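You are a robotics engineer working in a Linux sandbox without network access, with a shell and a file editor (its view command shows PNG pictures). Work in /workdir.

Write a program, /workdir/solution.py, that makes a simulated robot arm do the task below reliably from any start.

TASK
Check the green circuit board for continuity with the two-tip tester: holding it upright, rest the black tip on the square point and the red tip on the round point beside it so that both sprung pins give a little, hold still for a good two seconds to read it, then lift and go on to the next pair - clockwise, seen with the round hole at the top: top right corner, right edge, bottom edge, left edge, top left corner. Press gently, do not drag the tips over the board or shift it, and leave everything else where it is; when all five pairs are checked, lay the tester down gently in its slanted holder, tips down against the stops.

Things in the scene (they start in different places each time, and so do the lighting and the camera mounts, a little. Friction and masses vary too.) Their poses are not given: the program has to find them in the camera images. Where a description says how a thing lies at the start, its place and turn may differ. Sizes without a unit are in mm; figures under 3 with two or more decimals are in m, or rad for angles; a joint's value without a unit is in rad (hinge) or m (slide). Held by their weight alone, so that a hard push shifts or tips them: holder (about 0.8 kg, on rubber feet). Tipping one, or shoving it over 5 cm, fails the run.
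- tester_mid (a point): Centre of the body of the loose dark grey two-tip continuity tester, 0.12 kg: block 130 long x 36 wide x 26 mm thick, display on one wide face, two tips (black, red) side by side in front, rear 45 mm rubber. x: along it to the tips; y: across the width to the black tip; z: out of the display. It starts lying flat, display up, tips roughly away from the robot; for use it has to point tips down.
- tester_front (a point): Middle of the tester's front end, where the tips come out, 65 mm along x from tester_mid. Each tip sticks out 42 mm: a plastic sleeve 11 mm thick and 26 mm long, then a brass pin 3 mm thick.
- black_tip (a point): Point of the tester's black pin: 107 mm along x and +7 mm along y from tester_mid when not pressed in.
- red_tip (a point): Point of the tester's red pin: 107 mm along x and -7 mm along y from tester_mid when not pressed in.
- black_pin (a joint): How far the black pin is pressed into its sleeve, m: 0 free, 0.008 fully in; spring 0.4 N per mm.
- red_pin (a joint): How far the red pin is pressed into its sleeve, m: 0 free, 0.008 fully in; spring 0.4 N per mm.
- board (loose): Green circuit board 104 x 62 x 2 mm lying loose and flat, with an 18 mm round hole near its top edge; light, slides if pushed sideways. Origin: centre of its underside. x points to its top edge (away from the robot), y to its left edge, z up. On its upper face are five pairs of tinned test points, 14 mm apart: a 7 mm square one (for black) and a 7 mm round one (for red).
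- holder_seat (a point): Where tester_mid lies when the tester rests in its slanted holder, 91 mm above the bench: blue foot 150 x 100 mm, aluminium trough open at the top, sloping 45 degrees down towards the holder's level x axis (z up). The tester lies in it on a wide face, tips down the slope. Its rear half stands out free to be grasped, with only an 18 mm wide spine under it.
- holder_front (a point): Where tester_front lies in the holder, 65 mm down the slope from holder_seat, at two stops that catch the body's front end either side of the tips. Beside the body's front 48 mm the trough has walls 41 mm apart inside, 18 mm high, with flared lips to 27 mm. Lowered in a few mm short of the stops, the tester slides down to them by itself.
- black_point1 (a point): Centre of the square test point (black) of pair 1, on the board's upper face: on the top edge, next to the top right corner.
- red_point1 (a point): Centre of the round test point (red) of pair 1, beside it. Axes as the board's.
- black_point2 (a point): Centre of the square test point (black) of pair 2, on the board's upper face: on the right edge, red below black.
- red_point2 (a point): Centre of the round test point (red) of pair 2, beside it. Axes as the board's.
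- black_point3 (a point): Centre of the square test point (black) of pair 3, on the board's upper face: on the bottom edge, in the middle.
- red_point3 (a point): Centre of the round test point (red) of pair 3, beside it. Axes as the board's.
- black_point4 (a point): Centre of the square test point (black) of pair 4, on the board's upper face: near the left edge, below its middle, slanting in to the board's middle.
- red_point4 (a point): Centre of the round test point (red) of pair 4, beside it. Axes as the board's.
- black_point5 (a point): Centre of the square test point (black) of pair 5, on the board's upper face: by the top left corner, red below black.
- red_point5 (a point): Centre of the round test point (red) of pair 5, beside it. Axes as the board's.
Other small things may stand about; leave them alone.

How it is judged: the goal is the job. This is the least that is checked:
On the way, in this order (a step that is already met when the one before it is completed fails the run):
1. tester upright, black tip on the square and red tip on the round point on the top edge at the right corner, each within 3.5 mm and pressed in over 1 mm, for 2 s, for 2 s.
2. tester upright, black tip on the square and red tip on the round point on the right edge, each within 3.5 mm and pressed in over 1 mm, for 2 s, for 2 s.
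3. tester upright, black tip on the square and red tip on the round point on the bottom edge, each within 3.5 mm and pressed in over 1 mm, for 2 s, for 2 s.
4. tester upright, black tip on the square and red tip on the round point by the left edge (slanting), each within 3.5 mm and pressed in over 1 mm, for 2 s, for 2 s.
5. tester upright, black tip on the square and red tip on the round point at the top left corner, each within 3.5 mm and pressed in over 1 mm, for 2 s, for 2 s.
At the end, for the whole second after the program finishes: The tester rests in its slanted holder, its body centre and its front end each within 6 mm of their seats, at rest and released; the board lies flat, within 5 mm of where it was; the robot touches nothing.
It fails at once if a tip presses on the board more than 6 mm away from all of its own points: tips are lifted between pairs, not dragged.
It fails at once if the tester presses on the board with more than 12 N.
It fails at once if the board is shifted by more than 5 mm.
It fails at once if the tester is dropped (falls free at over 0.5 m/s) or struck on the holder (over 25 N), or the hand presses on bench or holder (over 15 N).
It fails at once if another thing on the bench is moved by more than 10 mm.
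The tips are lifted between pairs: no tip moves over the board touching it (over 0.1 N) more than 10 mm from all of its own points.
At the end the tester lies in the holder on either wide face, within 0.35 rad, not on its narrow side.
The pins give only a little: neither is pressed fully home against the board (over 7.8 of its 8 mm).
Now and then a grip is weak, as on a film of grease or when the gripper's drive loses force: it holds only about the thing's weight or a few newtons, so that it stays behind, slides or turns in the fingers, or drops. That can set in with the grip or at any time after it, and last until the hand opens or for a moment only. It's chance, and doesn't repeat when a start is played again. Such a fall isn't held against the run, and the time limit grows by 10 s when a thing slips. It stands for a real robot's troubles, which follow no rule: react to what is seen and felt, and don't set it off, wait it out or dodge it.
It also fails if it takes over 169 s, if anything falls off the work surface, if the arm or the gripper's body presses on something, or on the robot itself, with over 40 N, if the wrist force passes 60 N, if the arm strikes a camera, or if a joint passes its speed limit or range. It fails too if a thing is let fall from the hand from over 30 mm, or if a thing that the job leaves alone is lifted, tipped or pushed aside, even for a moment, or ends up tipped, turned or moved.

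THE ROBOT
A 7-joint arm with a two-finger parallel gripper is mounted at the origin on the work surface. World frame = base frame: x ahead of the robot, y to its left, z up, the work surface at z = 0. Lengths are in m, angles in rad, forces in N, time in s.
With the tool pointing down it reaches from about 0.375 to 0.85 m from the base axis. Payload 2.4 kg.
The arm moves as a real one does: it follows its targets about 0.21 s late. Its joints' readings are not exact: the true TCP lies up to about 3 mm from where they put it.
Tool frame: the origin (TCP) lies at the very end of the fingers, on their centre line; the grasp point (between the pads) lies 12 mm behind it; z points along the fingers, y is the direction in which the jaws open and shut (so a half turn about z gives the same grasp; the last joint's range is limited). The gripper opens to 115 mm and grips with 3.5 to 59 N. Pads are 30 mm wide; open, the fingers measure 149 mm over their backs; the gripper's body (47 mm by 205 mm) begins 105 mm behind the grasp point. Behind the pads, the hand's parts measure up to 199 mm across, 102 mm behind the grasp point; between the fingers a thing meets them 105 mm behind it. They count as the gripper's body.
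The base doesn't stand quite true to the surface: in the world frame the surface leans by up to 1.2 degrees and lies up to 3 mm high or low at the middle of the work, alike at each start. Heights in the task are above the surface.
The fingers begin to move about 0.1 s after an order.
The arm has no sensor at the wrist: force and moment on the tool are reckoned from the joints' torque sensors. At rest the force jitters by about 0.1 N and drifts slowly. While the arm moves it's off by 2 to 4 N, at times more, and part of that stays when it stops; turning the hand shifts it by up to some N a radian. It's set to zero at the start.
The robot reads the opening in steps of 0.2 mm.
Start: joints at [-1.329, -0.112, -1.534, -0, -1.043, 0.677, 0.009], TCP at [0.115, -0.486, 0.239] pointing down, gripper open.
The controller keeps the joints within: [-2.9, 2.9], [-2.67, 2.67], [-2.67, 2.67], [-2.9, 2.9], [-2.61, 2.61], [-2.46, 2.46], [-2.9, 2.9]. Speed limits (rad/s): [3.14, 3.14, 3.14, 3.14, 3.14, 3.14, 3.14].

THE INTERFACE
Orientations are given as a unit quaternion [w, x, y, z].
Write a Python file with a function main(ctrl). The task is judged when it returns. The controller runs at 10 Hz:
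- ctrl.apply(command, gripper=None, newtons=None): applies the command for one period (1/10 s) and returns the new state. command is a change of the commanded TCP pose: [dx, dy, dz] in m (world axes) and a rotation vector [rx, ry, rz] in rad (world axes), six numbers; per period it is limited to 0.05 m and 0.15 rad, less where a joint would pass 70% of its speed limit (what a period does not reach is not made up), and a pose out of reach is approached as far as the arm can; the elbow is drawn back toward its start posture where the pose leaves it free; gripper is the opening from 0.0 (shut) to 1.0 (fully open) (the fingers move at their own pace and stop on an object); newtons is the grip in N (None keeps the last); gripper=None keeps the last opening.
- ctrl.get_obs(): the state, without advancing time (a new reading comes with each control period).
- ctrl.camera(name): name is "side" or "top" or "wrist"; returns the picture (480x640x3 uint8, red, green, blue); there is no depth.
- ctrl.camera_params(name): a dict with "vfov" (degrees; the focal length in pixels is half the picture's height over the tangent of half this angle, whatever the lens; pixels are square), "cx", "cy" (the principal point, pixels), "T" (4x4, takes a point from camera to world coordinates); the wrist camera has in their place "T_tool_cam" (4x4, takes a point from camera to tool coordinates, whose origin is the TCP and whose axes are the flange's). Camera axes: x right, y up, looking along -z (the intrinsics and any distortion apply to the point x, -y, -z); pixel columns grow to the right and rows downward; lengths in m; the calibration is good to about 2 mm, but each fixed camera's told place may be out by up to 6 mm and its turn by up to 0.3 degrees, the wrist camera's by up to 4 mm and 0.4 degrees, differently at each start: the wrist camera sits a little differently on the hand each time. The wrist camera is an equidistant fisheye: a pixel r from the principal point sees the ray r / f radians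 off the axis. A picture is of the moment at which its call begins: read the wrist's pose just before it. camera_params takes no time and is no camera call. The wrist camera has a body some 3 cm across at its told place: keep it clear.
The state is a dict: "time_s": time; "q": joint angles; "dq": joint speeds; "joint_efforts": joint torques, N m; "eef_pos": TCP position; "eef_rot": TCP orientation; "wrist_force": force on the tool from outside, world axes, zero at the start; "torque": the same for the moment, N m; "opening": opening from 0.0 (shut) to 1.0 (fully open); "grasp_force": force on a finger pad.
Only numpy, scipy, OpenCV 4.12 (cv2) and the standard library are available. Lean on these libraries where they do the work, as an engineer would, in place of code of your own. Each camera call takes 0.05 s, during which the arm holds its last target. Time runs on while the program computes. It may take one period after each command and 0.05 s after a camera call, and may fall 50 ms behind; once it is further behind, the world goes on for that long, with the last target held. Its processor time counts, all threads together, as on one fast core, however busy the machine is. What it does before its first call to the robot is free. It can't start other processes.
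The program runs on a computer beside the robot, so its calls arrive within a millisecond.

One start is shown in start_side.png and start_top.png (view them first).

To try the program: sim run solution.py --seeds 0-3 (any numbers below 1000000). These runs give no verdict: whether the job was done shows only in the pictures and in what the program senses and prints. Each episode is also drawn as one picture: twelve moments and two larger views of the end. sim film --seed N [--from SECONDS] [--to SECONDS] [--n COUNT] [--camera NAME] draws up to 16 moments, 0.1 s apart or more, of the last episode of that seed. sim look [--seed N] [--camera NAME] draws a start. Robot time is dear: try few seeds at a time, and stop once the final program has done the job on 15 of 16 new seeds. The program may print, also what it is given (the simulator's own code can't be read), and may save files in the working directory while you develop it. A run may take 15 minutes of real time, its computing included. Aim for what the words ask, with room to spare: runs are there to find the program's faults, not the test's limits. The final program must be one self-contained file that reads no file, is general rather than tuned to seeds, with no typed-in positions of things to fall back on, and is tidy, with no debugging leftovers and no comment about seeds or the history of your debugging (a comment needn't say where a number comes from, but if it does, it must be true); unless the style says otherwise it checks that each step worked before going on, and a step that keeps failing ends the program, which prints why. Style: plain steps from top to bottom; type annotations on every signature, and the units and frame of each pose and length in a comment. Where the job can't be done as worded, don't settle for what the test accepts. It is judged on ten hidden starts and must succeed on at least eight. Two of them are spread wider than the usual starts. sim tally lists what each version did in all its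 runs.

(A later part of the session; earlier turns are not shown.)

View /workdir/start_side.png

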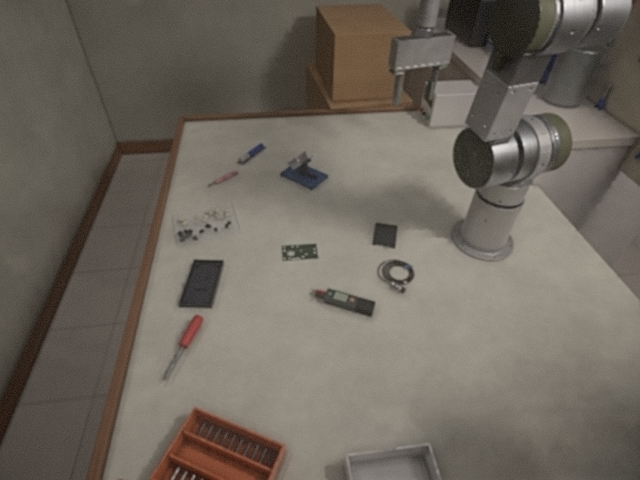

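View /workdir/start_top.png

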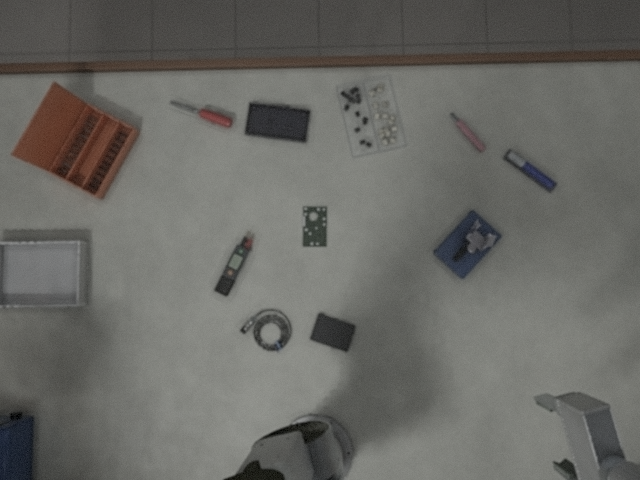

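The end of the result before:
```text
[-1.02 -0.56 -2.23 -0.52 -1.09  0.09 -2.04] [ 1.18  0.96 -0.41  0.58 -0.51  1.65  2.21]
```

```bash
cd /workdir; cat -n solution.py | sed -n '1,420p'
```

```bash
cd /workdir; cat -n solution.py | sed -n '420,$p'
```

```text
     1	"""Check five pairs of test points on a circuit board with a two-tip continuity tester.
     2	
     3	The tester is picked off the bench, laid in its holder and gripped again more nearly along its length, so that
     4	the arm can hold it upright. The wrist camera steers the tips onto each pair; the pins' springs are felt as force.
     5	
     6	Units are m, rad, N and s unless a name or comment says otherwise. A pose is a 4x4 matrix that takes points of the
     7	thing's own frame to the frame named in its comment. Own frames:
     8	  tool    origin at the TCP, z along the fingers, y across the jaws; the camera sits on the -x side
     9	  tester  origin at the body's centre, x to the tips, y to the black tip, z out of the display
    10	  board   origin at the centre of its upper face, x to the top edge, z up
    11	  holder  origin at the centre of the foot's upper face, x level towards the slope's low end, z up
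    12	"""
    13	from dataclasses import dataclass
    14	from typing import Any, Callable, Optional, Sequence
    15	
    16	import cv2
    17	import numpy as np
    18	from scipy.optimize import least_squares
    19	from scipy.spatial.transform import Rotation
    20	
    21	Array = np.ndarray
    22	Numbers = Sequence[float] | Array
    23	
    24	cv2.setNumThreads(1)
    25	
    26	
    27	class Failure(Exception):
    28	    """The job cannot go on."""
    29	
    30	
    31	class Setback(Exception):
    32	    """A step did not work, but the job can be taken up again from where the tester now is."""
    33	
    34	
    35	# ---------------------------------------------------------------- poses
    36	
    37	def shift(x: float, y: float, z: float) -> Array:
    38	    """Pose of a pure translation, m."""
    39	    pose = np.eye(4)
    40	    pose[:3, 3] = x, y, z
    41	    return pose
    42	
    43	
    44	def turn(x: float, y: float, z: float) -> Array:
    45	    """Pose of a pure rotation, given as a rotation vector, rad."""
    46	    pose = np.eye(4)
    47	    pose[:3, :3] = cv2.Rodrigues(np.array([x, y, z], float))[0]
    48	    return pose
    49	
    50	
    51	def carry(pose: Array, points: Numbers) -> Array:
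    52	    """Points (m) of a pose's own frame, expressed in its parent frame."""
    53	    return np.asarray(points) @ pose[:3, :3].T + pose[:3, 3]
    54	
    55	
    56	def difference(start: Array, end: Array) -> Array:
    57	    """Translation (m) and rotation vector (rad) from one pose to another, in their parent's axes."""
    58	    rotation = Rotation.from_matrix(end[:3, :3] @ start[:3, :3].T)
    59	    return np.r_[end[:3, 3] - start[:3, 3], rotation.as_rotvec()]
    60	
    61	
    62	# ---------------------------------------------------------------- pictures
    63	
    64	@dataclass
    65	class View:
    66	    """A picture and the camera that took it."""
    67	    image: Array        # red, green, blue, balanced so that the bench is a grey of about 1
    68	    camera: Array       # camera pose in the world
    69	    focal: float        # pixels
    70	    centre: Array       # principal point, pixels
    71	    fisheye: bool
    72	
    73	    def project(self, points: Array) -> Array:
    74	        """Pixels of world points (m)."""
    75	        local = (points - self.camera[:3, 3]) @ self.camera[:3, :3] * [1, -1, -1]
    76	        radius = np.hypot(local[..., 0], local[..., 1]) + 1e-12
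    77	        spread = np.arctan2(radius, local[..., 2]) if self.fisheye else radius / local[..., 2]
    78	        return self.centre + local[..., :2] * (self.focal * spread / radius)[..., None]
    79	
    80	    def colours(self, pixels: Array) -> Array:
    81	        """Colours at a 2-D array of pixels; bench grey outside the picture."""
    82	        return cv2.remap(self.image, pixels.astype(np.float32), None, cv2.INTER_LINEAR, borderValue=(1, 1, 1))
    83	
    84	    def flatten(self, plane: Array, half: Numbers, step: float) -> tuple[Array, Array]:
    85	        """Map of the xy plane of a world pose, +-half (m) in x and y at step m a pixel, and its points (m, plane)."""
    86	        x, y = np.meshgrid(np.arange(-half[0], half[0], step), np.arange(-half[1], half[1], step))
    87	        points = np.dstack([x, y, np.zeros_like(x)])
    88	        return self.colours(self.project(carry(plane, points))), points
    89	
    90	
    91	def make_view(picture: Array, params: dict[str, Any], camera: Array) -> View:
    92	    """View from a raw picture, its camera's parameters and the camera's pose in the world."""
    93	    image = cv2.GaussianBlur(picture.astype(np.float32), (0, 0), 0.6)
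    94	    image /= np.median(image[:360:6, ::6].reshape(-1, 3), axis=0)
    95	    focal = picture.shape[0] / 2 / np.tan(np.radians(params["vfov"]) / 2)
    96	    return View(image, camera, focal, np.array([params["cx"], params["cy"]]), "T_tool_cam" in params)
    97	
    98	
    99	# Weights on red, green and blue that are high on the thing named.
   100	BRIGHT = np.array([1, 1, 1]) / 3
   101	DARK = -BRIGHT
   102	RED = np.array([1, -0.5, -0.5])
   103	GREEN = np.array([-0.5, 1, -0.5])
   104	BLUE = np.array([-0.7, -0.3, 1])
   105	
   106	
   107	def tint(image: Array, weights: Array) -> Array:
   108	    """Strength of a colour in an image, whatever the brightness."""
   109	    return (image @ weights / (image @ BRIGHT + 0.15)).astype(np.float32)
   110	
   111	
   112	def blobs(mask: Array) -> list[Array]:
   113	    """Outer contours of a mask, pixels."""
   114	    return list(cv2.findContours(mask.astype(np.uint8), cv2.RETR_EXTERNAL, cv2.CHAIN_APPROX_NONE)[0])
   115	
   116	
   117	# ---------------------------------------------------------------- fitting outlines to pictures
   118	# An outline is an array with one row per sample of a thing's edges: the point (m, own frame), the edge's
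   119	# direction, and colour weights that are higher to the left of that direction than to the right in the picture.
   120	
   121	def line(start_mm: Numbers, end_mm: Numbers, weights: Array, spacing_mm: float = 2.0) -> Array:
   122	    """Outline of a straight edge between two points (mm, own frame)."""
   123	    start, along = np.array(start_mm, float), np.subtract(end_mm, start_mm)
   124	    length = np.linalg.norm(along)
   125	    count = max(1, round(length / spacing_mm))
   126	    return np.array([np.r_[(start + along * (i + 0.5) / count) / 1000, along / length, weights] for i in range(count)])
   127	
   128	
   129	def polygon(corners_mm: Array, weights: Array, trim: float = 0.1, spacing_mm: float = 2.0) -> Array:
   130	    """Outline through anticlockwise corners (mm, own frame), less a share trim at both ends of each side."""
   131	    sides = zip(corners_mm, np.roll(corners_mm, -1, axis=0))
   132	    return np.vstack([line(a + trim * (b - a), b - trim * (b - a), weights, spacing_mm) for a, b in sides])
   133	
   134	
   135	def rectangle(centre_mm: Numbers, length_mm: float, width_mm: float, weights: Array, spacing_mm: float = 2.0) -> Array:
   136	    """Outline of a rectangle parallel to the xy plane (mm, own frame)."""
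   137	    corners = np.array([[1, 1, 0], [-1, 1, 0], [-1, -1, 0], [1, -1, 0]]) * [length_mm / 2, width_mm / 2, 0]
   138	    return polygon(corners + centre_mm, weights, spacing_mm=spacing_mm)
   139	
   140	
   141	def circle(centre_mm: Numbers, radius_mm: float, weights: Array) -> Array:
   142	    """Outline of a disc parallel to the xy plane (mm, own frame)."""
   143	    angles = np.arange(12) * np.pi / 6
   144	    corners = np.c_[np.cos(angles), np.sin(angles), np.zeros(12)] * radius_mm / np.cos(np.pi / 12)
   145	    return polygon(corners + centre_mm, weights, spacing_mm=radius_mm)
   146	
   147	
   148	def moved(outline: Array, pose: Array) -> Array:
   149	    """An outline expressed in the parent frame of a pose."""
   150	    return np.c_[carry(pose, outline[:, :3]), outline[:, 3:6] @ pose[:3, :3].T, outline[:, 6:]]
   151	
   152	
   153	def find_edges(view: View, outline: Array, reach: int) -> tuple[Array, Array, Array]:
   154	    """For an outline in the world: the strongest edge within reach pixels of each sample, its normal, its contrast."""
   155	    pixels = view.project(outline[:, :3])
   156	    along = view.project(outline[:, :3] + 1e-4 * outline[:, 3:6]) - pixels
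   157	    left = np.c_[along[:, 1], -along[:, 0]] / np.linalg.norm(along, axis=1)[:, None]
   158	    offsets = np.arange(-reach - 1, reach + 1.01, 0.25)
   159	    profiles = np.einsum("nkc,nc->nk", view.colours(pixels[:, None] + offsets[:, None] * left[:, None]), outline[:, 6:])
   160	    rise = profiles[:, 8:] - profiles[:, :-8]
   161	    contrast = rise.max(axis=1)
   162	    peak = np.maximum(rise - 0.6 * contrast[:, None], 0) + 1e-9
   163	    peak *= np.abs(np.arange(rise.shape[1]) - rise.argmax(axis=1)[:, None]) <= 6
   164	    return pixels + (peak @ offsets[4:-4] / peak.sum(axis=1))[:, None] * left, left, contrast
   165	
   166	
   167	def fit(view: View, outline: Array, guess: Array, slack: Numbers,
   168	        reaches: Sequence[int] = (6, 3, 2)) -> tuple[Array, float]:
   169	    """World pose that lays an outline on a picture's edges, and the share of the outline that found its edge.
   170	
   171	    slack is how far the guess (world pose) may be out along (m) and about (rad) its own axes.
   172	    """
   173	    def pose_of(change: Array) -> Array:
   174	        return guess @ shift(*(change * slack)[:3]) @ turn(*(change * slack)[3:])
   175	
   176	    def misses(change: Array) -> Array:
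   177	        return np.sum((view.project(carry(pose_of(change), outline[:, :3])) - edges) * normals, axis=1)
   178	
   179	    change = np.zeros(6)
   180	    for reach in reaches:
   181	        edges, normals, contrast = find_edges(view, moved(outline, pose_of(change)), reach)
   182	        seen = contrast > 0.04
   183	        change = least_squares(lambda c: np.r_[misses(c) * seen / (0.2 * reach), c], change,
   184	                               loss="cauchy", ftol=1e-3, max_nfev=15).x
   185	    return pose_of(change), float(np.mean(seen & (np.abs(misses(change)) < 1.0)))
   186	
   187	
   188	# ---------------------------------------------------------------- what the things look like (mm, own frames)
   189	
   190	# Slack for fitting, m along and rad about a thing's own axes.
   191	SLIDING = (0.004, 0.004, 0.004, 1e-6, 1e-6, 1e-6)   # the fingers, as seen by a camera that is a little out of place
   192	SAME_HEIGHT = (0.004, 0.004, 1e-6, 1e-6, 1e-6, 0.01)    # the board, once its height is known
   193	LEVEL = (0.01, 0.01, 0.01, 1e-6, 1e-6, 0.1)         # a thing that lies flat on the bench
   194	IN_PLANE = (0.01, 0.002, 0.01, 1e-6, 0.1, 0.015)    # the tester between the jaws or the holder's walls
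   195	
   196	# Edges of the open hand's pads that the wrist camera sees against the bench.
   197	PAD_EDGES_MM = [((-13, 64.5, 0), (-13, 58.5, 0)), ((14, 57.5, -3), (14, 57.5, -40)), ((1.5, 64.5, 0), (10, 58.5, 0))]
   198	FINGERS = np.vstack([line(a, b, BRIGHT, 1) for a, b in PAD_EDGES_MM]
   199	                    + [line(np.multiply(b, [1, -1, 1]), np.multiply(a, [1, -1, 1]), BRIGHT, 1) for a, b in PAD_EDGES_MM])
   200	
   201	BOARD_SIZE = (0.104, 0.062)     # m
   202	BOARD_RIM = rectangle((0, 0, 0), 104, 62, DARK, 4)
   203	FOOT_SIZE = (0.150, 0.100)      # m
   204	FOOT_RIM = rectangle((0, 0, 0), 150, 100, BLUE, 3)
   205	FOOT_HEIGHT = 0.007             # m, of the foot's rim above the bench
   206	
   207	# The display, the lamp, the button and the end of the red sleeve: sharp from all the angles used, on any background.
   208	TESTER_MARKS = np.vstack([rectangle((25, 0, 13.4), 34, 24.1, BRIGHT), circle((54.2, 0, 13.4), 3.5, GREEN),
   209	                          circle((-5.1, 0, 14.1), 5.45, RED), line((91.9, -9.5, 3.9), (91.9, -4.5, 3.9), RED, 1)])
   210	
   211	# Spots on and around the tester for a coarse search: x, y, z (mm), then red, green, blue (bench = 1).
   212	TESTER_SPOTS = np.array(
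   213	    [(x, 7, 0, 0.22, 0.22, 0.22) for x in (73, 79, 85)] * 2                             # black sleeve
   214	    + [(x, -7, 0, 0.9, 0.3, 0.3) for x in (73, 79, 85)] * 2                             # red sleeve
   215	    + [(x, y, 13, 0.22, 0.22, 0.22) for x in (-58, -45, -30) for y in (-11, 0, 11)]     # rubber
   216	    + [(x, y, 13, 0.4, 0.4, 0.43) for x in (-13, 0, 47, 59) for y in (-12, 12)]         # body
   217	    + [(x, y, 13, 0.8, 0.9, 0.75) for x in (13, 25, 37) for y in (-6, 6)]               # display
   218	    + [(54, 0, 13, 0.4, 0.85, 0.45), (-5, 0, 13, 1.0, 0.7, 0.45)] * 2                   # lamp and button
   219	    + [(x, y, 0, 1, 1, 1) for x in (-50, -20, 10, 40, 60, 85) for y in (-27, 27)]       # bench beside it
   220	    + [(x, y, 0, 1, 1, 1) for x in (-76, 118) for y in (-10, 10)])                      # bench at its ends
   221	
   222	TIPS = np.array([0.107, 0, 0])              # m, tester frame: midway between the free pins' points
   223	RED_SLEEVE = np.array([0.079, -0.007, 0])   # m, tester frame
   224	HALF_THICKNESS = 0.013                      # m
   225	
   226	
   227	# ---------------------------------------------------------------- finding the things
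   228	
   229	def find_plate(view: View, weights: Array, size: Numbers, plane: Array, half: Numbers, step: float) -> Optional[Array]:
   230	    """World pose (x away from the robot) of a coloured rectangle of this size (m) in a map as for View.flatten."""
   231	    image, points = view.flatten(plane, half, step)
   232	    strength = tint(cv2.GaussianBlur(image, (0, 0), 1.0), weights)
   233	    best, least = None, 0.02
   234	    for level in (0.02, 0.03, 0.045, 0.07, 0.1, 0.15, 0.22):
   235	        mask = cv2.morphologyEx((strength > level).astype(np.uint8), cv2.MORPH_OPEN, np.ones((3, 3)))
   236	        for contour in blobs(mask):
   237	            corners = cv2.boxPoints(cv2.minAreaRect(contour)) * step
   238	            short, long = sorted((corners[1] - corners[0], corners[2] - corners[1]), key=np.linalg.norm)
   239	            error = np.hypot(np.linalg.norm(long) - size[0], np.linalg.norm(short) - size[1])
   240	            if error < least:
   241	                centre = points[0, 0] + np.r_[corners.mean(axis=0), 0]
   242	                best, least = plane @ shift(*centre) @ turn(0, 0, np.arctan2(long[1], long[0])), error
   243	    if best is not None and best[0, 0] < 0:
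   244	        best = best @ turn(0, 0, np.pi)
   245	    return best
   246	
   247	
   248	def likeness(view: View, poses: Array) -> Array:
   249	    """How like the tester the picture looks (-1 to 1) at each of a stack of world poses."""
   250	    def features(colours: Array) -> Array:
   251	        grey = (colours @ BRIGHT)[..., None]
   252	        mixed = np.concatenate([grey - grey.mean(axis=-2, keepdims=True), 1.5 * (colours - grey)], axis=-1)
   253	        return mixed / (np.linalg.norm(mixed, axis=(-2, -1), keepdims=True) + 1e-9)
   254	
   255	    points = TESTER_SPOTS[:, :3] / 1000 @ poses[:, :3, :3].transpose(0, 2, 1) + poses[:, None, :3, 3]
   256	    return np.sum(features(view.colours(view.project(points))) * features(TESTER_SPOTS[:, 3:]), axis=(1, 2))
   257	
   258	
   259	def find_lying_tester(view: View, plane: Array, half: Numbers, step: float) -> Optional[Array]:
   260	    """World pose of the tester, lying display up in a map as for View.flatten; the search starts from red spots."""
   261	    image, points = view.flatten(plane, half, step)
   262	    red = tint(cv2.GaussianBlur(image, (0, 0), 0.003 / step), RED)
   263	    peaks = points[(red > 0.12) & (red == cv2.dilate(red, np.ones((9, 9))))]
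   264	    nudges = np.array([shift(x, y, 0) for x in (-0.004, 0, 0.004) for y in (-0.002, 0, 0.002)])
   265	    turns = np.array([turn(0, 0, angle) @ shift(*-RED_SLEEVE) for angle in np.radians(np.arange(0, 360, 3))])
   266	    best, highest = None, 0.65
   267	    for peak in peaks:
   268	        poses = plane @ shift(*peak) @ turns
   269	        poses = poses[likeness(view, poses).argmax()] @ nudges
   270	        scores = likeness(view, poses)
   271	        if scores.max() > highest:
   272	            best, highest = poses[scores.argmax()], scores.max()
   273	    return best
   274	
   275	
   276	def find_pairs(view: View, board: Array) -> list[Array]:
   277	    """Poses (board frame) of the pairs, clockwise from the top: origin midway, y to the square point, z up."""
   278	    step = 0.0002   # m a pixel
   279	    image, points = view.flatten(board, np.divide(BOARD_SIZE, 2) - 0.0008, step)
   280	    grey = (image @ BRIGHT).astype(np.float32)
   281	    ground = cv2.morphologyEx(cv2.GaussianBlur(grey, (0, 0), 2), cv2.MORPH_OPEN, np.ones((55, 55)))
   282	    above = grey - ground
   283	    mask = above > np.maximum(0.5 * cv2.dilate(cv2.GaussianBlur(above, (0, 0), 4), np.ones((15, 15))), 0.06)
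   284	    found = []
   285	    for contour in blobs(cv2.morphologyEx(mask.astype(np.uint8), cv2.MORPH_OPEN, np.ones((5, 5)))):
   286	        moments = cv2.moments(contour)
   287	        sides = np.array(cv2.minAreaRect(contour)[1])
   288	        if np.all(np.abs(sides * step - 0.007) < 0.0013):
   289	            centre = points[0, 0] + np.array([moments["m10"], moments["m01"], 0]) / moments["m00"] * step
   290	            found.append((moments["m00"] / sides.prod(), centre))
   291	    found.sort(key=lambda point: -point[0])     # a square fills more of its box than a disc does
   292	    pairs = []
   293	    for i, (_, square) in enumerate(found):
   294	        for _, disc in found[i + 1:]:
   295	            across = square - disc
   296	            if abs(np.linalg.norm(across) - 0.014) < 0.001:
   297	                pairs.append(shift(*(square + disc) / 2) @ turn(0, 0, np.arctan2(-across[0], across[1])))
   298	    return sorted(pairs, key=lambda pair: np.arctan2(-pair[1, 3], pair[0, 3]) % (2 * np.pi))
   299	
   300	
   301	def board_outline(pairs: list[Array]) -> Array:
   302	    """The board's rim and the edges of its test points, from the pairs' poses in the board frame."""
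   303	    pair_outline = np.vstack([rectangle((0, 7, 0), 7, 7, BRIGHT), circle((0, -7, 0), 3.5, BRIGHT)])
   304	    return np.vstack([BOARD_RIM] + [moved(pair_outline, pair) for pair in pairs])
   305	
   306	
   307	def find_tester_near(view: View, guess: Array) -> Optional[Array]:
   308	    """World pose of a tester, display to the camera, that may have slid or turned in the xz plane of a guess."""
   309	    pose, share = fit(view, TESTER_MARKS, guess, IN_PLANE)
   310	    if share > 0.8:
   311	        return pose
   312	    slides = np.array([shift(x, 0, z) for x in np.arange(-12, 57, 4) / 1000 for z in np.arange(-21, 16, 3) / 1000])
   313	    poses = np.vstack([guess @ turn(0, pitch, 0) @ slides for pitch in np.radians(np.arange(-32, 65, 4))])
   314	    for best in np.argsort(-likeness(view, poses))[:4]:
   315	        pose, share = fit(view, TESTER_MARKS, poses[best], IN_PLANE, (8, 4, 2))
   316	        if share > 0.8:
   317	            return pose
   318	    return None
   319	
   320	
   321	# ---------------------------------------------------------------- the arm
   322	
   323	PERIOD = 0.1                        # s
   324	FULL_OPENING = 0.115                # m
   325	SHOULDER = np.array([0, 0, 0.322])  # m, world
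   326	WRIST = np.array([0, 0, -0.369])    # m, tool frame: the last pitch joint
   327	POINTING_DOWN = turn(0, np.pi, 0)   # tool in the world, camera on the side away from the robot
   328	
   329	Watch = Optional[Callable[[], None]]    # called after each period of a move; raises to stop it
   330	
   331	
   332	def to_polar(tool: Array) -> Array:
   333	    """A tool pose in the world as bearing (rad), radius, height (m), and yaw from the bearing, pitch, roll (rad)."""
   334	    x, y, z = tool[:3, 3]
   335	    bearing = np.arctan2(y, x)
   336	    attitude = turn(0, 0, -bearing) @ tool @ POINTING_DOWN.T
   337	    return np.r_[bearing, np.hypot(x, y), z, Rotation.from_matrix(attitude[:3, :3]).as_euler("ZYX")]
   338	
   339	
   340	def from_polar(polar: Array) -> Array:
   341	    """The inverse of to_polar."""
   342	    bearing, radius, z, yaw, pitch, roll = polar
   343	    attitude = turn(0, 0, yaw) @ turn(0, pitch, 0) @ turn(roll, 0, 0)
   344	    return turn(0, 0, bearing) @ shift(radius, 0, z) @ attitude @ POINTING_DOWN
   345	
   346	
   347	def raised(pose: Array, height: float) -> Array:
   348	    """A world pose moved up by a height, m."""
   349	    return shift(0, 0, height) @ pose
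   350	
   351	
   352	def strain(tool: Array) -> float:
   353	    """How far (m) a world pose of the tool puts the wrist outside the zone in which the arm moves freely."""
   354	    wrist = carry(tool, WRIST)
   355	    return max(0.37 - np.hypot(wrist[0], wrist[1]), np.linalg.norm(wrist - SHOULDER) - 0.83, 0.0)
   356	
   357	
   358	class Arm:
   359	    """Smooth moves and pictures on top of the controller."""
   360	
   361	    def __init__(self, ctrl: Any) -> None:
   362	        self.ctrl = ctrl
   363	        self.state = ctrl.apply(np.zeros(6), gripper=1.0)
   364	        self.home = self.pose()     # tool in the world, out of the top camera's way
   365	        self.goal = self.pose()     # tool in the world, where the commands so far will bring it
   366	        self.mount = np.array(ctrl.camera_params("wrist")["T_tool_cam"])    # wrist camera in the tool frame
   367	
   368	    def pose(self) -> Array:
   369	        """The tool in the world, as the joints tell it."""
   370	        pose = shift(*self.state["eef_pos"])
   371	        pose[:3, :3] = Rotation.from_quat(self.state["eef_rot"], scalar_first=True).as_matrix()
   372	        return pose
   373	
   374	    def opening(self) -> float:
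   375	        """Gap between the pads, m."""
   376	        return float(self.state["opening"]) * FULL_OPENING
   377	
   378	    def upward_force(self) -> float:
   379	        """Upward force on the tool, N; only its change during a slow, steady move means much."""
   380	        return float(self.state["wrist_force"][2])
   381	
   382	    def look(self, name: str = "wrist") -> View:
   383	        """Take a picture."""
   384	        params = self.ctrl.camera_params(name)
   385	        self.state = self.ctrl.get_obs()
   386	        camera = self.pose() @ self.mount if name == "wrist" else np.array(params["T"])
   387	        return make_view(self.ctrl.camera(name), params, camera)
   388	
   389	    def step(self, goal: Array, trim: Numbers = (0, 0, 0, 0, 0, 0)) -> None:
   390	        """Spend one period on a new goal (world pose); trim (m, rad; world axes) is commanded on top of it."""
   391	        self.state = self.ctrl.apply(difference(self.goal, goal) + trim)
   392	        self.goal = goal
   393	
   394	    def wait(self, seconds: float) -> None:
   395	        """Hold the goal."""
   396	        for _ in range(round(seconds / PERIOD)):
   397	            self.step(self.goal)
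   398	
   399	    def sink(self, depth: float) -> None:
   400	        """Spend one period going down by a depth (m), trimming away any error other than in height."""
   401	        error = difference(self.pose(), self.goal) * [1, 1, 0, 1, 1, 1]
   402	        self.step(raised(self.goal, -depth), 0.12 * error)
   403	
   404	    def settle(self) -> None:
   405	        """Wait for the arm to stand still; if that is far from the goal, the goal is taken from the arm."""
   406	        metres = np.array([1, 1, 1, 0.3, 0.3, 0.3])     # a rad of turn counts as 0.3 m
   407	        self.wait(0.3)
   408	        for _ in range(10):
   409	            before = self.pose()
   410	            self.wait(PERIOD)
   411	            if np.linalg.norm(difference(before, self.pose()) * metres) < 0.0005:
   412	                break
   413	        if np.linalg.norm(difference(self.goal, self.pose()) * metres) > 0.005:
   414	            self.goal = self.pose()
   415	
   416	    def glide(self, target: Array, speed: float = 0.22, watch: Watch = None) -> None:
   417	        """Send the tool round the base to a world pose, at a mean speed (m/s)."""
   418	        start, end = to_polar(self.goal), to_polar(target)
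   419	        change = end - start
   420	        length = max(np.linalg.norm(change[:3] * [start[1], 1, 1]), 0.3 * np.linalg.norm(change[3:]))
```

```text
   420	        length = max(np.linalg.norm(change[:3] * [start[1], 1, 1]), 0.3 * np.linalg.norm(change[3:]))
   421	        count = int(length / speed / PERIOD + 2 + min(length / 0.02, 2))
   422	        for share in (1 - np.cos(np.linspace(0, np.pi, count + 1)[1:])) / 2:
   423	            self.step(from_polar(start + share * change))
   424	            if watch is not None:
   425	                watch()
   426	
   427	    def move(self, target: Array, speed: float = 0.22, watch: Watch = None) -> None:
   428	        """Glide to a world pose and check that the tool got there."""
   429	        for _ in range(4):
   430	            self.glide(target, speed, watch)
   431	            self.settle()
   432	            if np.allclose(self.goal, target, atol=1e-6):
   433	                return
   434	        raise Failure(f"the arm cannot reach {target[:3, 3].round(3)}")
   435	
   436	    def lower_until_touch(self, limit: float) -> None:
   437	        """Go down slowly until something is felt, by no more than a limit (m)."""
   438	        forces = [self.upward_force()]
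   439	        for _ in range(round(limit / 0.0005)):
   440	            self.sink(0.0005)
   441	            forces.append(self.upward_force())
   442	            if forces[-1] - min(forces[-5:]) > 1.6 or forces[-1] - min(forces) > 4.0:
   443	                break
   444	        self.glide(raised(self.goal, self.pose()[2, 3] - self.goal[2, 3]))
   445	
   446	    def order_jaws(self, gap: float, newtons: Optional[float] = None) -> None:
   447	        """Order a gap between the pads (m) without waiting for it."""
   448	        self.state = self.ctrl.apply(np.zeros(6), gripper=gap / FULL_OPENING, newtons=newtons)
   449	
   450	    def set_jaws(self, gap: float, newtons: Optional[float] = None) -> None:
   451	        """Order a gap between the pads (m) and wait until the fingers have stopped."""
   452	        self.order_jaws(gap, newtons)
   453	        self.wait(0.2)
   454	        for _ in range(25):
   455	            before = self.opening()
   456	            self.wait(PERIOD)
   457	            if abs(self.opening() - before) < 0.0003:
   458	                return
   459	
   460	
   461	# ---------------------------------------------------------------- surveying the bench
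   462	
   463	BENCH_MIDDLE = (0.55, 0.0)      # m, world: middle of the area searched in the top picture
   464	BENCH_HALF = (0.33, 0.58)       # m, its half length and half width
   465	TOP_STEP = 0.0025               # m a pixel of the top picture
   466	CLEAR_HEIGHT = 0.17             # m, world: an empty hand's TCP passes over everything here
   467	VIEWPOINTS = ((0, 0), (-0.07, 0), (0, 0.07), (0, -0.07))    # m off a thing's centre, tried in turn against glare
   468	SEAT = shift(-0.006, 0, 0.091 - FOOT_HEIGHT) @ turn(0, np.pi / 4, 0)   # resting tester in the holder frame
   469	
   470	
   471	@dataclass
   472	class Scene:
   473	    """What has been found on the bench."""
   474	    seat: Array                 # tester in the world when it rests in the holder
   475	    board: Array                # board in the world
   476	    pairs: list[Array]          # pairs in the board frame, in the order of checking
   477	
   478	
   479	def calibrate_camera(arm: Arm) -> None:
   480	    """Correct the wrist camera's told place by where it sees the open fingers."""
   481	    for _ in range(3):
   482	        view, tool = arm.look(), arm.pose()
   483	        seen, share = fit(view, FINGERS, tool, SLIDING, (12, 6, 2))
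   484	        if share > 0.6:
   485	            arm.mount = np.linalg.inv(seen) @ tool @ arm.mount
   486	            return
   487	    raise Failure("the wrist camera does not see the fingers where they should be")
   488	
   489	
   490	def look_down_on(arm: Arm, thing: Array, height: float) -> View:
   491	    """Picture from about straight above a thing (world pose), with the TCP at a height (m, world)."""
   492	    bearing, radius = to_polar(thing)[:2]
   493	    arm.move(from_polar(np.array([bearing, max(radius - 0.06, 0.38), height, 0, 0, 0])), speed=0.28)
   494	    return arm.look()
   495	
   496	
   497	def measure_plate(view: View, rough: Array, weights: Array, size: Numbers, rim: Array) -> Optional[Array]:
   498	    """World pose of the board or of the holder's foot in a close picture, given a rough one."""
   499	    found = find_plate(view, weights, size, shift(*rough[:3, 3]), (0.12, 0.12), 0.001)
   500	    if found is None:
   501	        return None
   502	    pose, share = fit(view, rim, found, LEVEL)
   503	    return pose if share > 0.6 else None
   504	
   505	
   506	def measure_seat(arm: Arm, rough: Array) -> Array:
   507	    """World pose of a tester resting in the holder, given a rough world pose of the holder."""
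   508	    for x, y in VIEWPOINTS:
   509	        view = look_down_on(arm, rough @ shift(0.5 * x, 0.5 * y, 0), CLEAR_HEIGHT)
   510	        holder = measure_plate(view, rough, BLUE, FOOT_SIZE, FOOT_RIM)
   511	        if holder is not None:
   512	            return holder @ SEAT
   513	    raise Failure("the holder cannot be made out from close by")
   514	
   515	
   516	def measure_board(arm: Arm, rough: Array) -> tuple[Array, list[Array]]:
   517	    """World pose of the board, given a rough one, and the poses of its five pairs in the board frame."""
   518	    for x, y in VIEWPOINTS:
   519	        view = look_down_on(arm, rough @ shift(x, y, 0), 0.15)
   520	        board = measure_plate(view, rough, GREEN, BOARD_SIZE, BOARD_RIM)
   521	        pairs = [] if board is None else find_pairs(view, board)
   522	        if len(pairs) == 5:
   523	            return board, pairs
   524	    raise Failure("the five pairs of test points cannot be made out")
   525	
   526	
   527	def spot_tester(top: View) -> Optional[Array]:
   528	    """Rough world pose of the tester on the bench, from the top camera's picture."""
   529	    return find_lying_tester(top, shift(*BENCH_MIDDLE, HALF_THICKNESS), BENCH_HALF, TOP_STEP)
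   530	
   531	
   532	def survey(arm: Arm) -> tuple[Scene, Array]:
   533	    """Find the things from above and measure holder and board from close by; also the tester's rough world pose."""
   534	    for _ in range(3):
   535	        top = arm.look("top")
   536	        holder = find_plate(top, BLUE, FOOT_SIZE, shift(*BENCH_MIDDLE, FOOT_HEIGHT), BENCH_HALF, TOP_STEP)
   537	        board = find_plate(top, GREEN, BOARD_SIZE, shift(*BENCH_MIDDLE, 0.002), BENCH_HALF, TOP_STEP)
   538	        tester = spot_tester(top)
   539	        if holder is not None and board is not None and tester is not None:
   540	            break
   541	    else:
   542	        raise Failure("the top camera does not see all of holder, board and tester")
   543	    if holder[1, 3] < board[1, 3]:
   544	        seat = measure_seat(arm, holder)
   545	        board, pairs = measure_board(arm, board)
   546	    else:
   547	        board, pairs = measure_board(arm, board)
   548	        seat = measure_seat(arm, holder)
   549	    return Scene(seat, board, pairs), tester
   550	
   551	
   552	# ---------------------------------------------------------------- holding the tester
   553	
   554	GRIP_FORCE = 50.0       # N
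   555	TESTER_WIDTH = 0.036    # m
   556	CARRY_SPEED = 0.16      # m/s
   557	LOOK_INTERVAL = 1.5     # s
   558	SLIP_PIXELS = 3.0       # a move of the tester's marks in the wrist picture that counts as a slip
   559	JAWS_APART = 0.062      # m, gap for going round the tester
   560	UPRIGHT = turn(0, np.pi / 2, 0) @ shift(*-TIPS)     # tester in a pair's frame, tips just touching
   561	
   562	
   563	def bench_grip(angle: float) -> Array:
   564	    """Tool in the tester frame, at an angle (rad) from its axis, with the pads' corners 6 mm above the bench."""
   565	    return shift(-0.008, 0, 0.006 - HALF_THICKNESS + 0.015 * abs(np.cos(angle))) @ turn(0, np.pi / 2 + angle, 0)
   566	
   567	
   568	def working_grip(angle: float) -> Array:
   569	    """Tool in the tester frame, at an angle (rad) from its axis, with the pads on the half that stands out free."""
   570	    return shift(-0.021, 0, 0) @ turn(0, np.pi / 2 + angle, 0) @ shift(0, 0, 0.018)
   571	
   572	
   573	def easiest(grip: Callable[[float], Array], degrees: Sequence[float], testers: list[Array]) -> Array:
   574	    """The grip that strains the arm least at all these world poses of the tester; earlier angles win a tie."""
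   575	    grips = [grip(np.radians(angle)) for angle in degrees]
   576	    return min(grips, key=lambda tool: max(strain(tester @ tool) for tester in testers))
   577	
   578	
   579	class Hand:
   580	    """The gripper, and what is known of the tester in it."""
   581	
   582	    def __init__(self, arm: Arm, tester: Array) -> None:
   583	        self.arm = arm
   584	        self.held: Optional[Array] = None   # tester in the tool frame
   585	        self.settled = np.eye(4)            # tester in the tool frame, as it sat after the grip or the last slip
   586	        self.last_seen = tester             # tester in the world
   587	        self.gripped_at = arm.pose()        # tool in the world
   588	        self.looked_at = 0.0                # s
   589	        self.touched = False                # the tips have been felt on the board since the fingers closed
   590	        self.firm = False                   # the drive has kept its force since the fingers closed
   591	
   592	    def tester(self) -> Array:
   593	        """World pose of the held tester."""
   594	        return self.arm.pose() @ self.held
   595	
   596	    def tool_for(self, tester: Array) -> Array:
   597	        """World pose of the tool that puts the held tester at a world pose."""
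   598	        return tester @ np.linalg.inv(self.held)
   599	
   600	    def feel(self) -> None:
   601	        """Check that the fingers have the tester between them and still press on it."""
   602	        self.last_seen = self.tester()
   603	        if not 0.6 * TESTER_WIDTH < self.arm.opening() < 1.25 * TESTER_WIDTH:
   604	            self.held = None
   605	            raise Setback("the tester is not in the hand")
   606	        if self.firm and self.arm.state["grasp_force"] < 0.3 * GRIP_FORCE:
   607	            self.firm = False
   608	            raise Setback("the grip has lost its force")
   609	
   610	    def see(self) -> tuple[View, Array]:
   611	        """A wrist picture, and the tester in the tool frame as it shows there."""
   612	        x, _, z = self.held[:3, 3]
   613	        square = shift(x, 0, z) @ turn(0, np.arctan2(-self.held[2, 0], self.held[0, 0]), 0)    # as the jaws align it
   614	        for _ in range(4):
   615	            self.feel()
   616	            view, tool = self.arm.look(), self.arm.pose()
   617	            tester = find_tester_near(view, tool @ square)
   618	            if tester is not None:
   619	                self.looked_at = self.arm.state["time_s"]
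   620	                return view, np.linalg.inv(tool) @ tester
   621	            self.arm.wait(0.3)
   622	        raise Setback("the tester is between the fingers, but so that it cannot be made out")
   623	
   624	    def line_of_sight(self) -> Array:
   625	        """Unit vector from the wrist camera to the tips, tool frame."""
   626	        sight = carry(self.held, TIPS) - self.arm.mount[:3, 3]
   627	        return sight / np.linalg.norm(sight)
   628	
   629	    def adopt(self, seen: Array) -> None:
   630	        """Take over a seen pose (tool frame) but for its distance from the camera, which a picture tells poorly."""
   631	        sight = self.line_of_sight()
   632	        farther = np.clip(sight @ (carry(self.held, TIPS) - carry(seen, TIPS)), -0.006, 0.006)
   633	        self.held = shift(*farther * sight) @ seen
   634	
   635	    def correct_by_touch(self, lower: float) -> None:
   636	        """Correct the distance from the camera, given that the tips were felt to be lower (m) than thought."""
   637	        sight = self.line_of_sight()
   638	        weight = 0.5 if self.touched else 0.9   # a touch is good to about 1 mm: later ones are averaged in
   639	        self.held = shift(*sight * weight * lower / -(self.arm.pose()[2, :3] @ sight)) @ self.held
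   640	        self.touched = True
   641	
   642	    def measure(self) -> tuple[View, bool]:
   643	        """Measure anew how the tester sits; return the wrist picture used, and whether it has slipped."""
   644	        view, seen = self.see()
   645	        old, new = (view.project(carry(self.arm.pose() @ pose, TESTER_MARKS[:, :3])) for pose in (self.settled, seen))
   646	        slipped = bool(np.linalg.norm(new - old, axis=1).max() > SLIP_PIXELS)
   647	        if slipped:
   648	            self.held = self.settled = seen
   649	        else:
   650	            self.adopt(seen)
   651	        return view, slipped
   652	
   653	    def check(self) -> View:
   654	        """Check that the tester has not moved in the fingers; return the wrist picture used."""
   655	        view, slipped = self.measure()
   656	        if slipped:
   657	            raise Setback("the tester has slipped in the fingers")
   658	        return view
   659	
   660	    def watch(self) -> None:
   661	        """While moving: feel for the tester all the time, and look at it every so often."""
   662	        self.feel()
   663	        if self.arm.state["time_s"] > self.looked_at + LOOK_INTERVAL:
   664	            self.check()
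   665	
   666	    def grip(self, tester: Array) -> None:
   667	        """Close on the tester, whose world pose is given."""
   668	        self.gripped_at = self.arm.pose()
   669	        self.held = np.linalg.inv(self.gripped_at) @ tester
   670	        self.firm, self.touched = True, False
   671	        self.arm.set_jaws(0.0, GRIP_FORCE)
   672	        _, self.settled = self.see()
   673	        self.adopt(self.settled)
   674	
   675	    def release(self) -> None:
   676	        """Open the fingers."""
   677	        self.held = None
   678	        self.arm.set_jaws(JAWS_APART)
   679	        if self.arm.opening() < JAWS_APART - 0.01:
   680	            raise Failure("the fingers do not open")
   681	
   682	    def lift_off(self, rise: float) -> None:
   683	        """Go straight up a little (m) and check that the tester has come along."""
   684	        self.arm.glide(raised(self.arm.goal, rise), 0.06, self.feel)
   685	        self.arm.wait(0.2)
   686	        self.check()
   687	
   688	    def lift_to(self, height: float) -> None:
   689	        """Go straight up until the tips are at least at a height (m, world)."""
   690	        rise = height - carry(self.arm.goal @ self.held, TIPS)[2]
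   691	        if rise > 0:
   692	            self.arm.glide(raised(self.arm.goal, rise), CARRY_SPEED, self.watch)
   693	
   694	
   695	def back_off(arm: Arm) -> None:
   696	    """Draw the open fingers off the tester and up to where they clear everything."""
   697	    if arm.goal[2, 3] < CLEAR_HEIGHT - 0.025:
   698	        arm.glide(arm.goal @ shift(0, 0, -0.06), 0.12)
   699	    arm.move(raised(arm.goal, max(CLEAR_HEIGHT + 0.02 - arm.goal[2, 3], 0)))
   700	
   701	
   702	# ---------------------------------------------------------------- the steps of the job
   703	
   704	CARRY_HEIGHT = 0.115    # m, world: the tips pass over the holder here
   705	HOVER = 0.019           # m, tips above the board between pairs
   706	PRESS = 0.004           # m, how far the pins are to give
   707	SPRINGS = 800.0         # N/m, both pins together
   708	RUN_ON = 0.0016         # m, how far the arm goes on after a slow descent is called off
   709	FORCE_NOISE = 0.3       # N, during a slow descent
   710	GAP_DOUBT = 0.002       # m, how far the seen gap between tips and board may be out
   711	READING_TIME = 2.4      # s
   712	
   713	
   714	def locate_on_bench(arm: Arm, rough: Optional[Array]) -> Array:
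   715	    """World pose of the lying tester: sought near a rough world pose, then wherever the top camera sees it."""
   716	    for _ in range(3):
   717	        if rough is not None:
   718	            view = look_down_on(arm, rough, CLEAR_HEIGHT)
   719	            found = find_lying_tester(view, shift(rough[0, 3], rough[1, 3], HALF_THICKNESS), (0.16, 0.16), 0.0015)
   720	            if found is not None:
   721	                return refine_on_bench(view, found)
   722	        arm.move(arm.home, speed=0.3)
   723	        rough = spot_tester(arm.look("top"))
   724	    raise Failure("the tester is nowhere to be seen lying display up on the bench")
   725	
   726	
   727	def refine_on_bench(view: View, guess: Array) -> Array:
   728	    """World pose of the lying tester in a wrist picture, given a near one."""
   729	    tester, share = fit(view, TESTER_MARKS, guess, LEVEL)
   730	    if share < 0.7:
   731	        raise Setback("the tester does not lie flat and display up where it was seen")
   732	    return tester
   733	
   734	
   735	def pick_up(hand: Hand, tester: Array, scene: Scene) -> None:
   736	    """Grip the tester, which lies at a world pose, so that it can be laid in the holder, and lift it."""
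   737	    arm = hand.arm
   738	    grip = easiest(bench_grip, (75, 70, 80, 65, 85, 90, 60), [tester, scene.seat])
   739	    arm.order_jaws(JAWS_APART)
   740	    arm.glide(raised(tester @ grip, max(arm.goal[2, 3] - 0.05, 0.04)))
   741	    arm.move(raised(tester @ grip, 0.04))
   742	    tester = refine_on_bench(arm.look(), tester)
   743	    arm.move(tester @ grip, 0.08)
   744	    hand.grip(tester)
   745	    hand.lift_off(0.015)
   746	
   747	
   748	def lay_in_holder(hand: Hand, scene: Scene) -> None:
   749	    """Lower the held tester onto the trough's floor, 6 mm short of the stops, and let it slide home."""
   750	    arm = hand.arm
   751	    landing = scene.seat @ shift(-0.006, 0, 0)
   752	    if np.linalg.norm(difference(hand.tester(), landing) * [1, 1, 0, 0.1, 0.1, 0.1]) > 0.025:
   753	        hand.lift_to(CARRY_HEIGHT)
   754	        arm.glide(hand.tool_for(raised(landing, 0.09)), CARRY_SPEED, hand.watch)
   755	    for height, speed in ((0.035, 0.14), (0.007, 0.06)):
   756	        if hand.tester()[2, 3] > landing[2, 3] + height:
   757	            arm.move(hand.tool_for(raised(landing, height)), speed, hand.feel)
   758	            hand.check()
   759	    arm.lower_until_touch(hand.tester()[2, 3] - landing[2, 3] + 0.004)
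   760	    hand.release()
   761	    arm.wait(0.3)
   762	
   763	
   764	def see_in_holder(arm: Arm, scene: Scene) -> Optional[Array]:
   765	    """World pose of the tester, if the wrist camera sees it in or near its seat."""
   766	    tester = find_tester_near(arm.look(), scene.seat)
   767	    return tester if tester is not None and np.linalg.norm(tester[:3, 3] - scene.seat[:3, 3]) < 0.025 else None
   768	
   769	
   770	def is_seated(tester: Array, scene: Scene) -> bool:
   771	    """Whether a world pose of the tester has its centre and its front end at their seats."""
   772	    points = np.array([[0, 0, 0], [0.065, 0, 0]])
   773	    misses = carry(np.linalg.inv(scene.seat) @ tester, points) - points
   774	    return bool(np.all(np.abs(misses) < [0.007, 0.007, 0.004]))     # m: the fit's scatter and the walls' play
   775	
   776	
   777	def take_from_holder(hand: Hand, tester: Array, scene: Scene) -> None:
   778	    """Swing the open hand round the tester in the holder (world pose) and grip it for the checks."""
   779	    uprights = [raised(scene.board @ pair @ UPRIGHT, 0.05) for pair in scene.pairs]
   780	    grip = easiest(working_grip, (28, 25, 31, 22, 34, 19, 37, 16), [tester] + uprights)
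   781	    hand.arm.move(tester @ grip)
   782	    hand.grip(tester)
   783	    hand.lift_off(0.015)
   784	
   785	
   786	def see_board(view: View, scene: Scene) -> None:
   787	    """Measure the board anew in a wrist picture, so that it and the tips are known through the same eyes."""
   788	    board, share = fit(view, board_outline(scene.pairs), scene.board, SAME_HEIGHT)
   789	    if share < 0.45:
   790	        raise Setback("the board is not where it was")
   791	    scene.board = board
   792	
   793	
   794	def tip_offsets(hand: Hand, scene: Scene, pair: Array) -> Array:
   795	    """The black and the red pin's free points, each from its test point (m, axes of the pair)."""
   796	    sideways = np.array([[0, 0.007, 0], [0, -0.007, 0]])
   797	    return carry(np.linalg.inv(scene.board @ pair) @ hand.tester(), TIPS + sideways) - sideways
   798	
   799	
   800	def felt_contact(gaps: list[float], forces: list[float]) -> float:
   801	    """The seen gap (m) at which the pins met the board: where the force (N) begins to rise at the springs' rate."""
   802	    candidates = np.arange(-0.010, 0.010, 0.0001)
   803	    unloaded = np.array(forces) - SPRINGS * np.maximum(candidates[:, None] - np.array(gaps), 0)
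   804	    cost = len(gaps) * unloaded.var(axis=1) / FORCE_NOISE ** 2 + (candidates / GAP_DOUBT) ** 2
   805	    return float(candidates[cost.argmin()])
   806	
   807	
   808	def press(hand: Hand, scene: Scene, pair: Array) -> tuple[float, float, float]:
   809	    """Lower the tips onto a pair (board frame) until the pins have given enough.
   810	
   811	    Returns the seen gap at which they touched (m), how far they are pressed in (m) and their force (N).
   812	    """
   813	    def gap() -> float:
   814	        return float(tip_offsets(hand, scene, pair)[:, 2].mean())
   815	
   816	    arm = hand.arm
   817	    for _ in range(6):      # the joints' friction turns over during the first few mm, and upsets the force
   818	        arm.sink(0.0013)
   819	    gaps: list[float] = []
   820	    forces: list[float] = []
   821	    for _ in range(45):
   822	        arm.sink(0.0005)
   823	        hand.feel()
   824	        if gap() < 0.010:
   825	            gaps, forces = gaps[-14:] + [gap()], forces[-14:] + [arm.upward_force()]    # older forces have drifted
   826	        if gap() < -0.007 or (len(gaps) > 6 and felt_contact(gaps, forces) - gap() > PRESS - RUN_ON):
   827	            break
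   828	    if not gaps:
   829	        raise Setback("the tips do not get near the board")
   830	    arm.wait(0.4)
   831	    contact = felt_contact(gaps, forces)
   832	    unloaded = np.mean(np.array(forces) - SPRINGS * np.maximum(contact - np.array(gaps), 0))
   833	    return contact, contact - gap(), float(arm.upward_force() - unloaded)
   834	
   835	
   836	def check_pair(hand: Hand, scene: Scene, pair: Array) -> None:
   837	    """Rest the tips on a pair (board frame), hold still for the reading, and lift them."""
   838	    arm = hand.arm
   839	    for _ in range(3):
   840	        arm.move(hand.tool_for(raised(scene.board @ pair @ UPRIGHT, HOVER)), 0.2, hand.feel)
   841	        see_board(hand.check(), scene)
   842	        arm.glide(hand.tool_for(raised(scene.board @ pair @ UPRIGHT, HOVER - 0.001)))
   843	        contact, depth, force = press(hand, scene, pair)
   844	        see_board(hand.check(), scene)
   845	        hand.correct_by_touch(contact)
   846	        aside = np.linalg.norm(tip_offsets(hand, scene, pair)[:, :2], axis=1).max()
   847	        good = aside < 0.002 and 0.002 < depth < 0.006 and force > 1.6
   848	        print(f"{'reading' if good else 'poor contact'}: tips {aside * 1000:.1f} mm off centre, "
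   849	              f"pins in by {depth * 1000:.1f} mm, {force:.1f} N")
   850	        for _ in range(round(READING_TIME / PERIOD) if good else 0):
   851	            arm.wait(PERIOD)
   852	            hand.feel()
   853	        hand.lift_off(HOVER + PRESS)
   854	        if good:
   855	            return
   856	    raise Setback("the tips do not come to rest on their points")
   857	
   858	
   859	def check_pairs(hand: Hand, scene: Scene, unchecked: list[Array]) -> None:
   860	    """Carry the tester upright to the board and check the pairs, taking each off the list when it is done."""
   861	    hand.lift_to(CARRY_HEIGHT)
   862	    hand.arm.glide(hand.tool_for(raised(scene.board @ unchecked[0] @ UPRIGHT, CARRY_HEIGHT)), CARRY_SPEED, hand.watch)
   863	    hand.check()
   864	    while unchecked:
   865	        check_pair(hand, scene, unchecked[0])
   866	        unchecked.pop(0)
   867	
   868	
   869	def steady(hand: Hand, scene: Scene) -> None:
   870	    """After a setback: where the tester can rest on something, let go of it or give it a fresh grip."""
   871	    arm = hand.arm
   872	    arm.settle()
   873	    if hand.held is None:
   874	        hand.release()
   875	        return
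   876	    upright = hand.tester()[2, 0] < -0.9
   877	    way_back = difference(arm.pose(), hand.gripped_at)
   878	    if not upright and np.linalg.norm(way_back[:2]) < 0.005 and way_back[2] > -0.025:   # only just lifted
   879	        arm.lower_until_touch(-way_back[2])
   880	        hand.release()
   881	        return
   882	    hand.measure()
   883	    tester = hand.tester()
   884	    if upright and carry(tester, TIPS)[2] < scene.board[2, 3] + 0.002:      # standing on its tips
   885	        arm.order_jaws(TESTER_WIDTH + 0.008)
   886	        hand.grip(tester)
   887	        hand.lift_off(HOVER)
   888	
   889	
   890	def bring_to_holder(hand: Hand, scene: Scene) -> Array:
   891	    """Get the tester into the holder from wherever it is; return its world pose there."""
   892	    arm = hand.arm
   893	    if hand.held is None:
   894	        at_holder = np.linalg.norm(hand.last_seen[:2, 3] - scene.seat[:2, 3]) < 0.04
   895	        tester = see_in_holder(arm, scene) if at_holder else None
   896	        if tester is not None:
   897	            return tester
   898	        back_off(arm)
   899	        pick_up(hand, locate_on_bench(arm, hand.last_seen), scene)
   900	    lay_in_holder(hand, scene)
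   901	    tester = see_in_holder(arm, scene)
   902	    if tester is None:
   903	        raise Setback("the tester did not stay in the holder")
   904	    return tester
   905	
   906	
   907	def do_job(arm: Arm) -> None:
   908	    """The whole job; after a setback it is taken up again by way of the holder."""
   909	    calibrate_camera(arm)
   910	    scene, tester = survey(arm)
   911	    hand = Hand(arm, tester)
   912	    unchecked = list(scene.pairs)
   913	    upset, laid_again = False, False
   914	    for _ in range(12):
   915	        try:
   916	            if upset:
   917	                steady(hand, scene)
   918	            upset = False
   919	            tester = bring_to_holder(hand, scene)
   920	            if unchecked:
   921	                take_from_holder(hand, tester, scene)
   922	                check_pairs(hand, scene, unchecked)
   923	            elif is_seated(tester, scene):
   924	                back_off(arm)
   925	                return
   926	            elif not laid_again:
   927	                laid_again = True
   928	                take_from_holder(hand, tester, scene)
   929	            else:
   930	                back_off(arm)
   931	                raise Failure("the tester does not settle against the holder's stops")
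   932	        except Setback as setback:
   933	            print(f"setback at {arm.state['time_s']:.1f} s: {setback}")
   934	            upset = True
   935	    raise Failure("too many setbacks")
   936	
   937	
   938	def main(ctrl: Any) -> None:
   939	    """Do the job, or say why it had to stop."""
   940	    try:
   941	        do_job(Arm(ctrl))
   942	        print("five pairs checked; the tester rests in its holder")
   943	    except Failure as failure:
   944	        print(f"stopped: {failure}")
```

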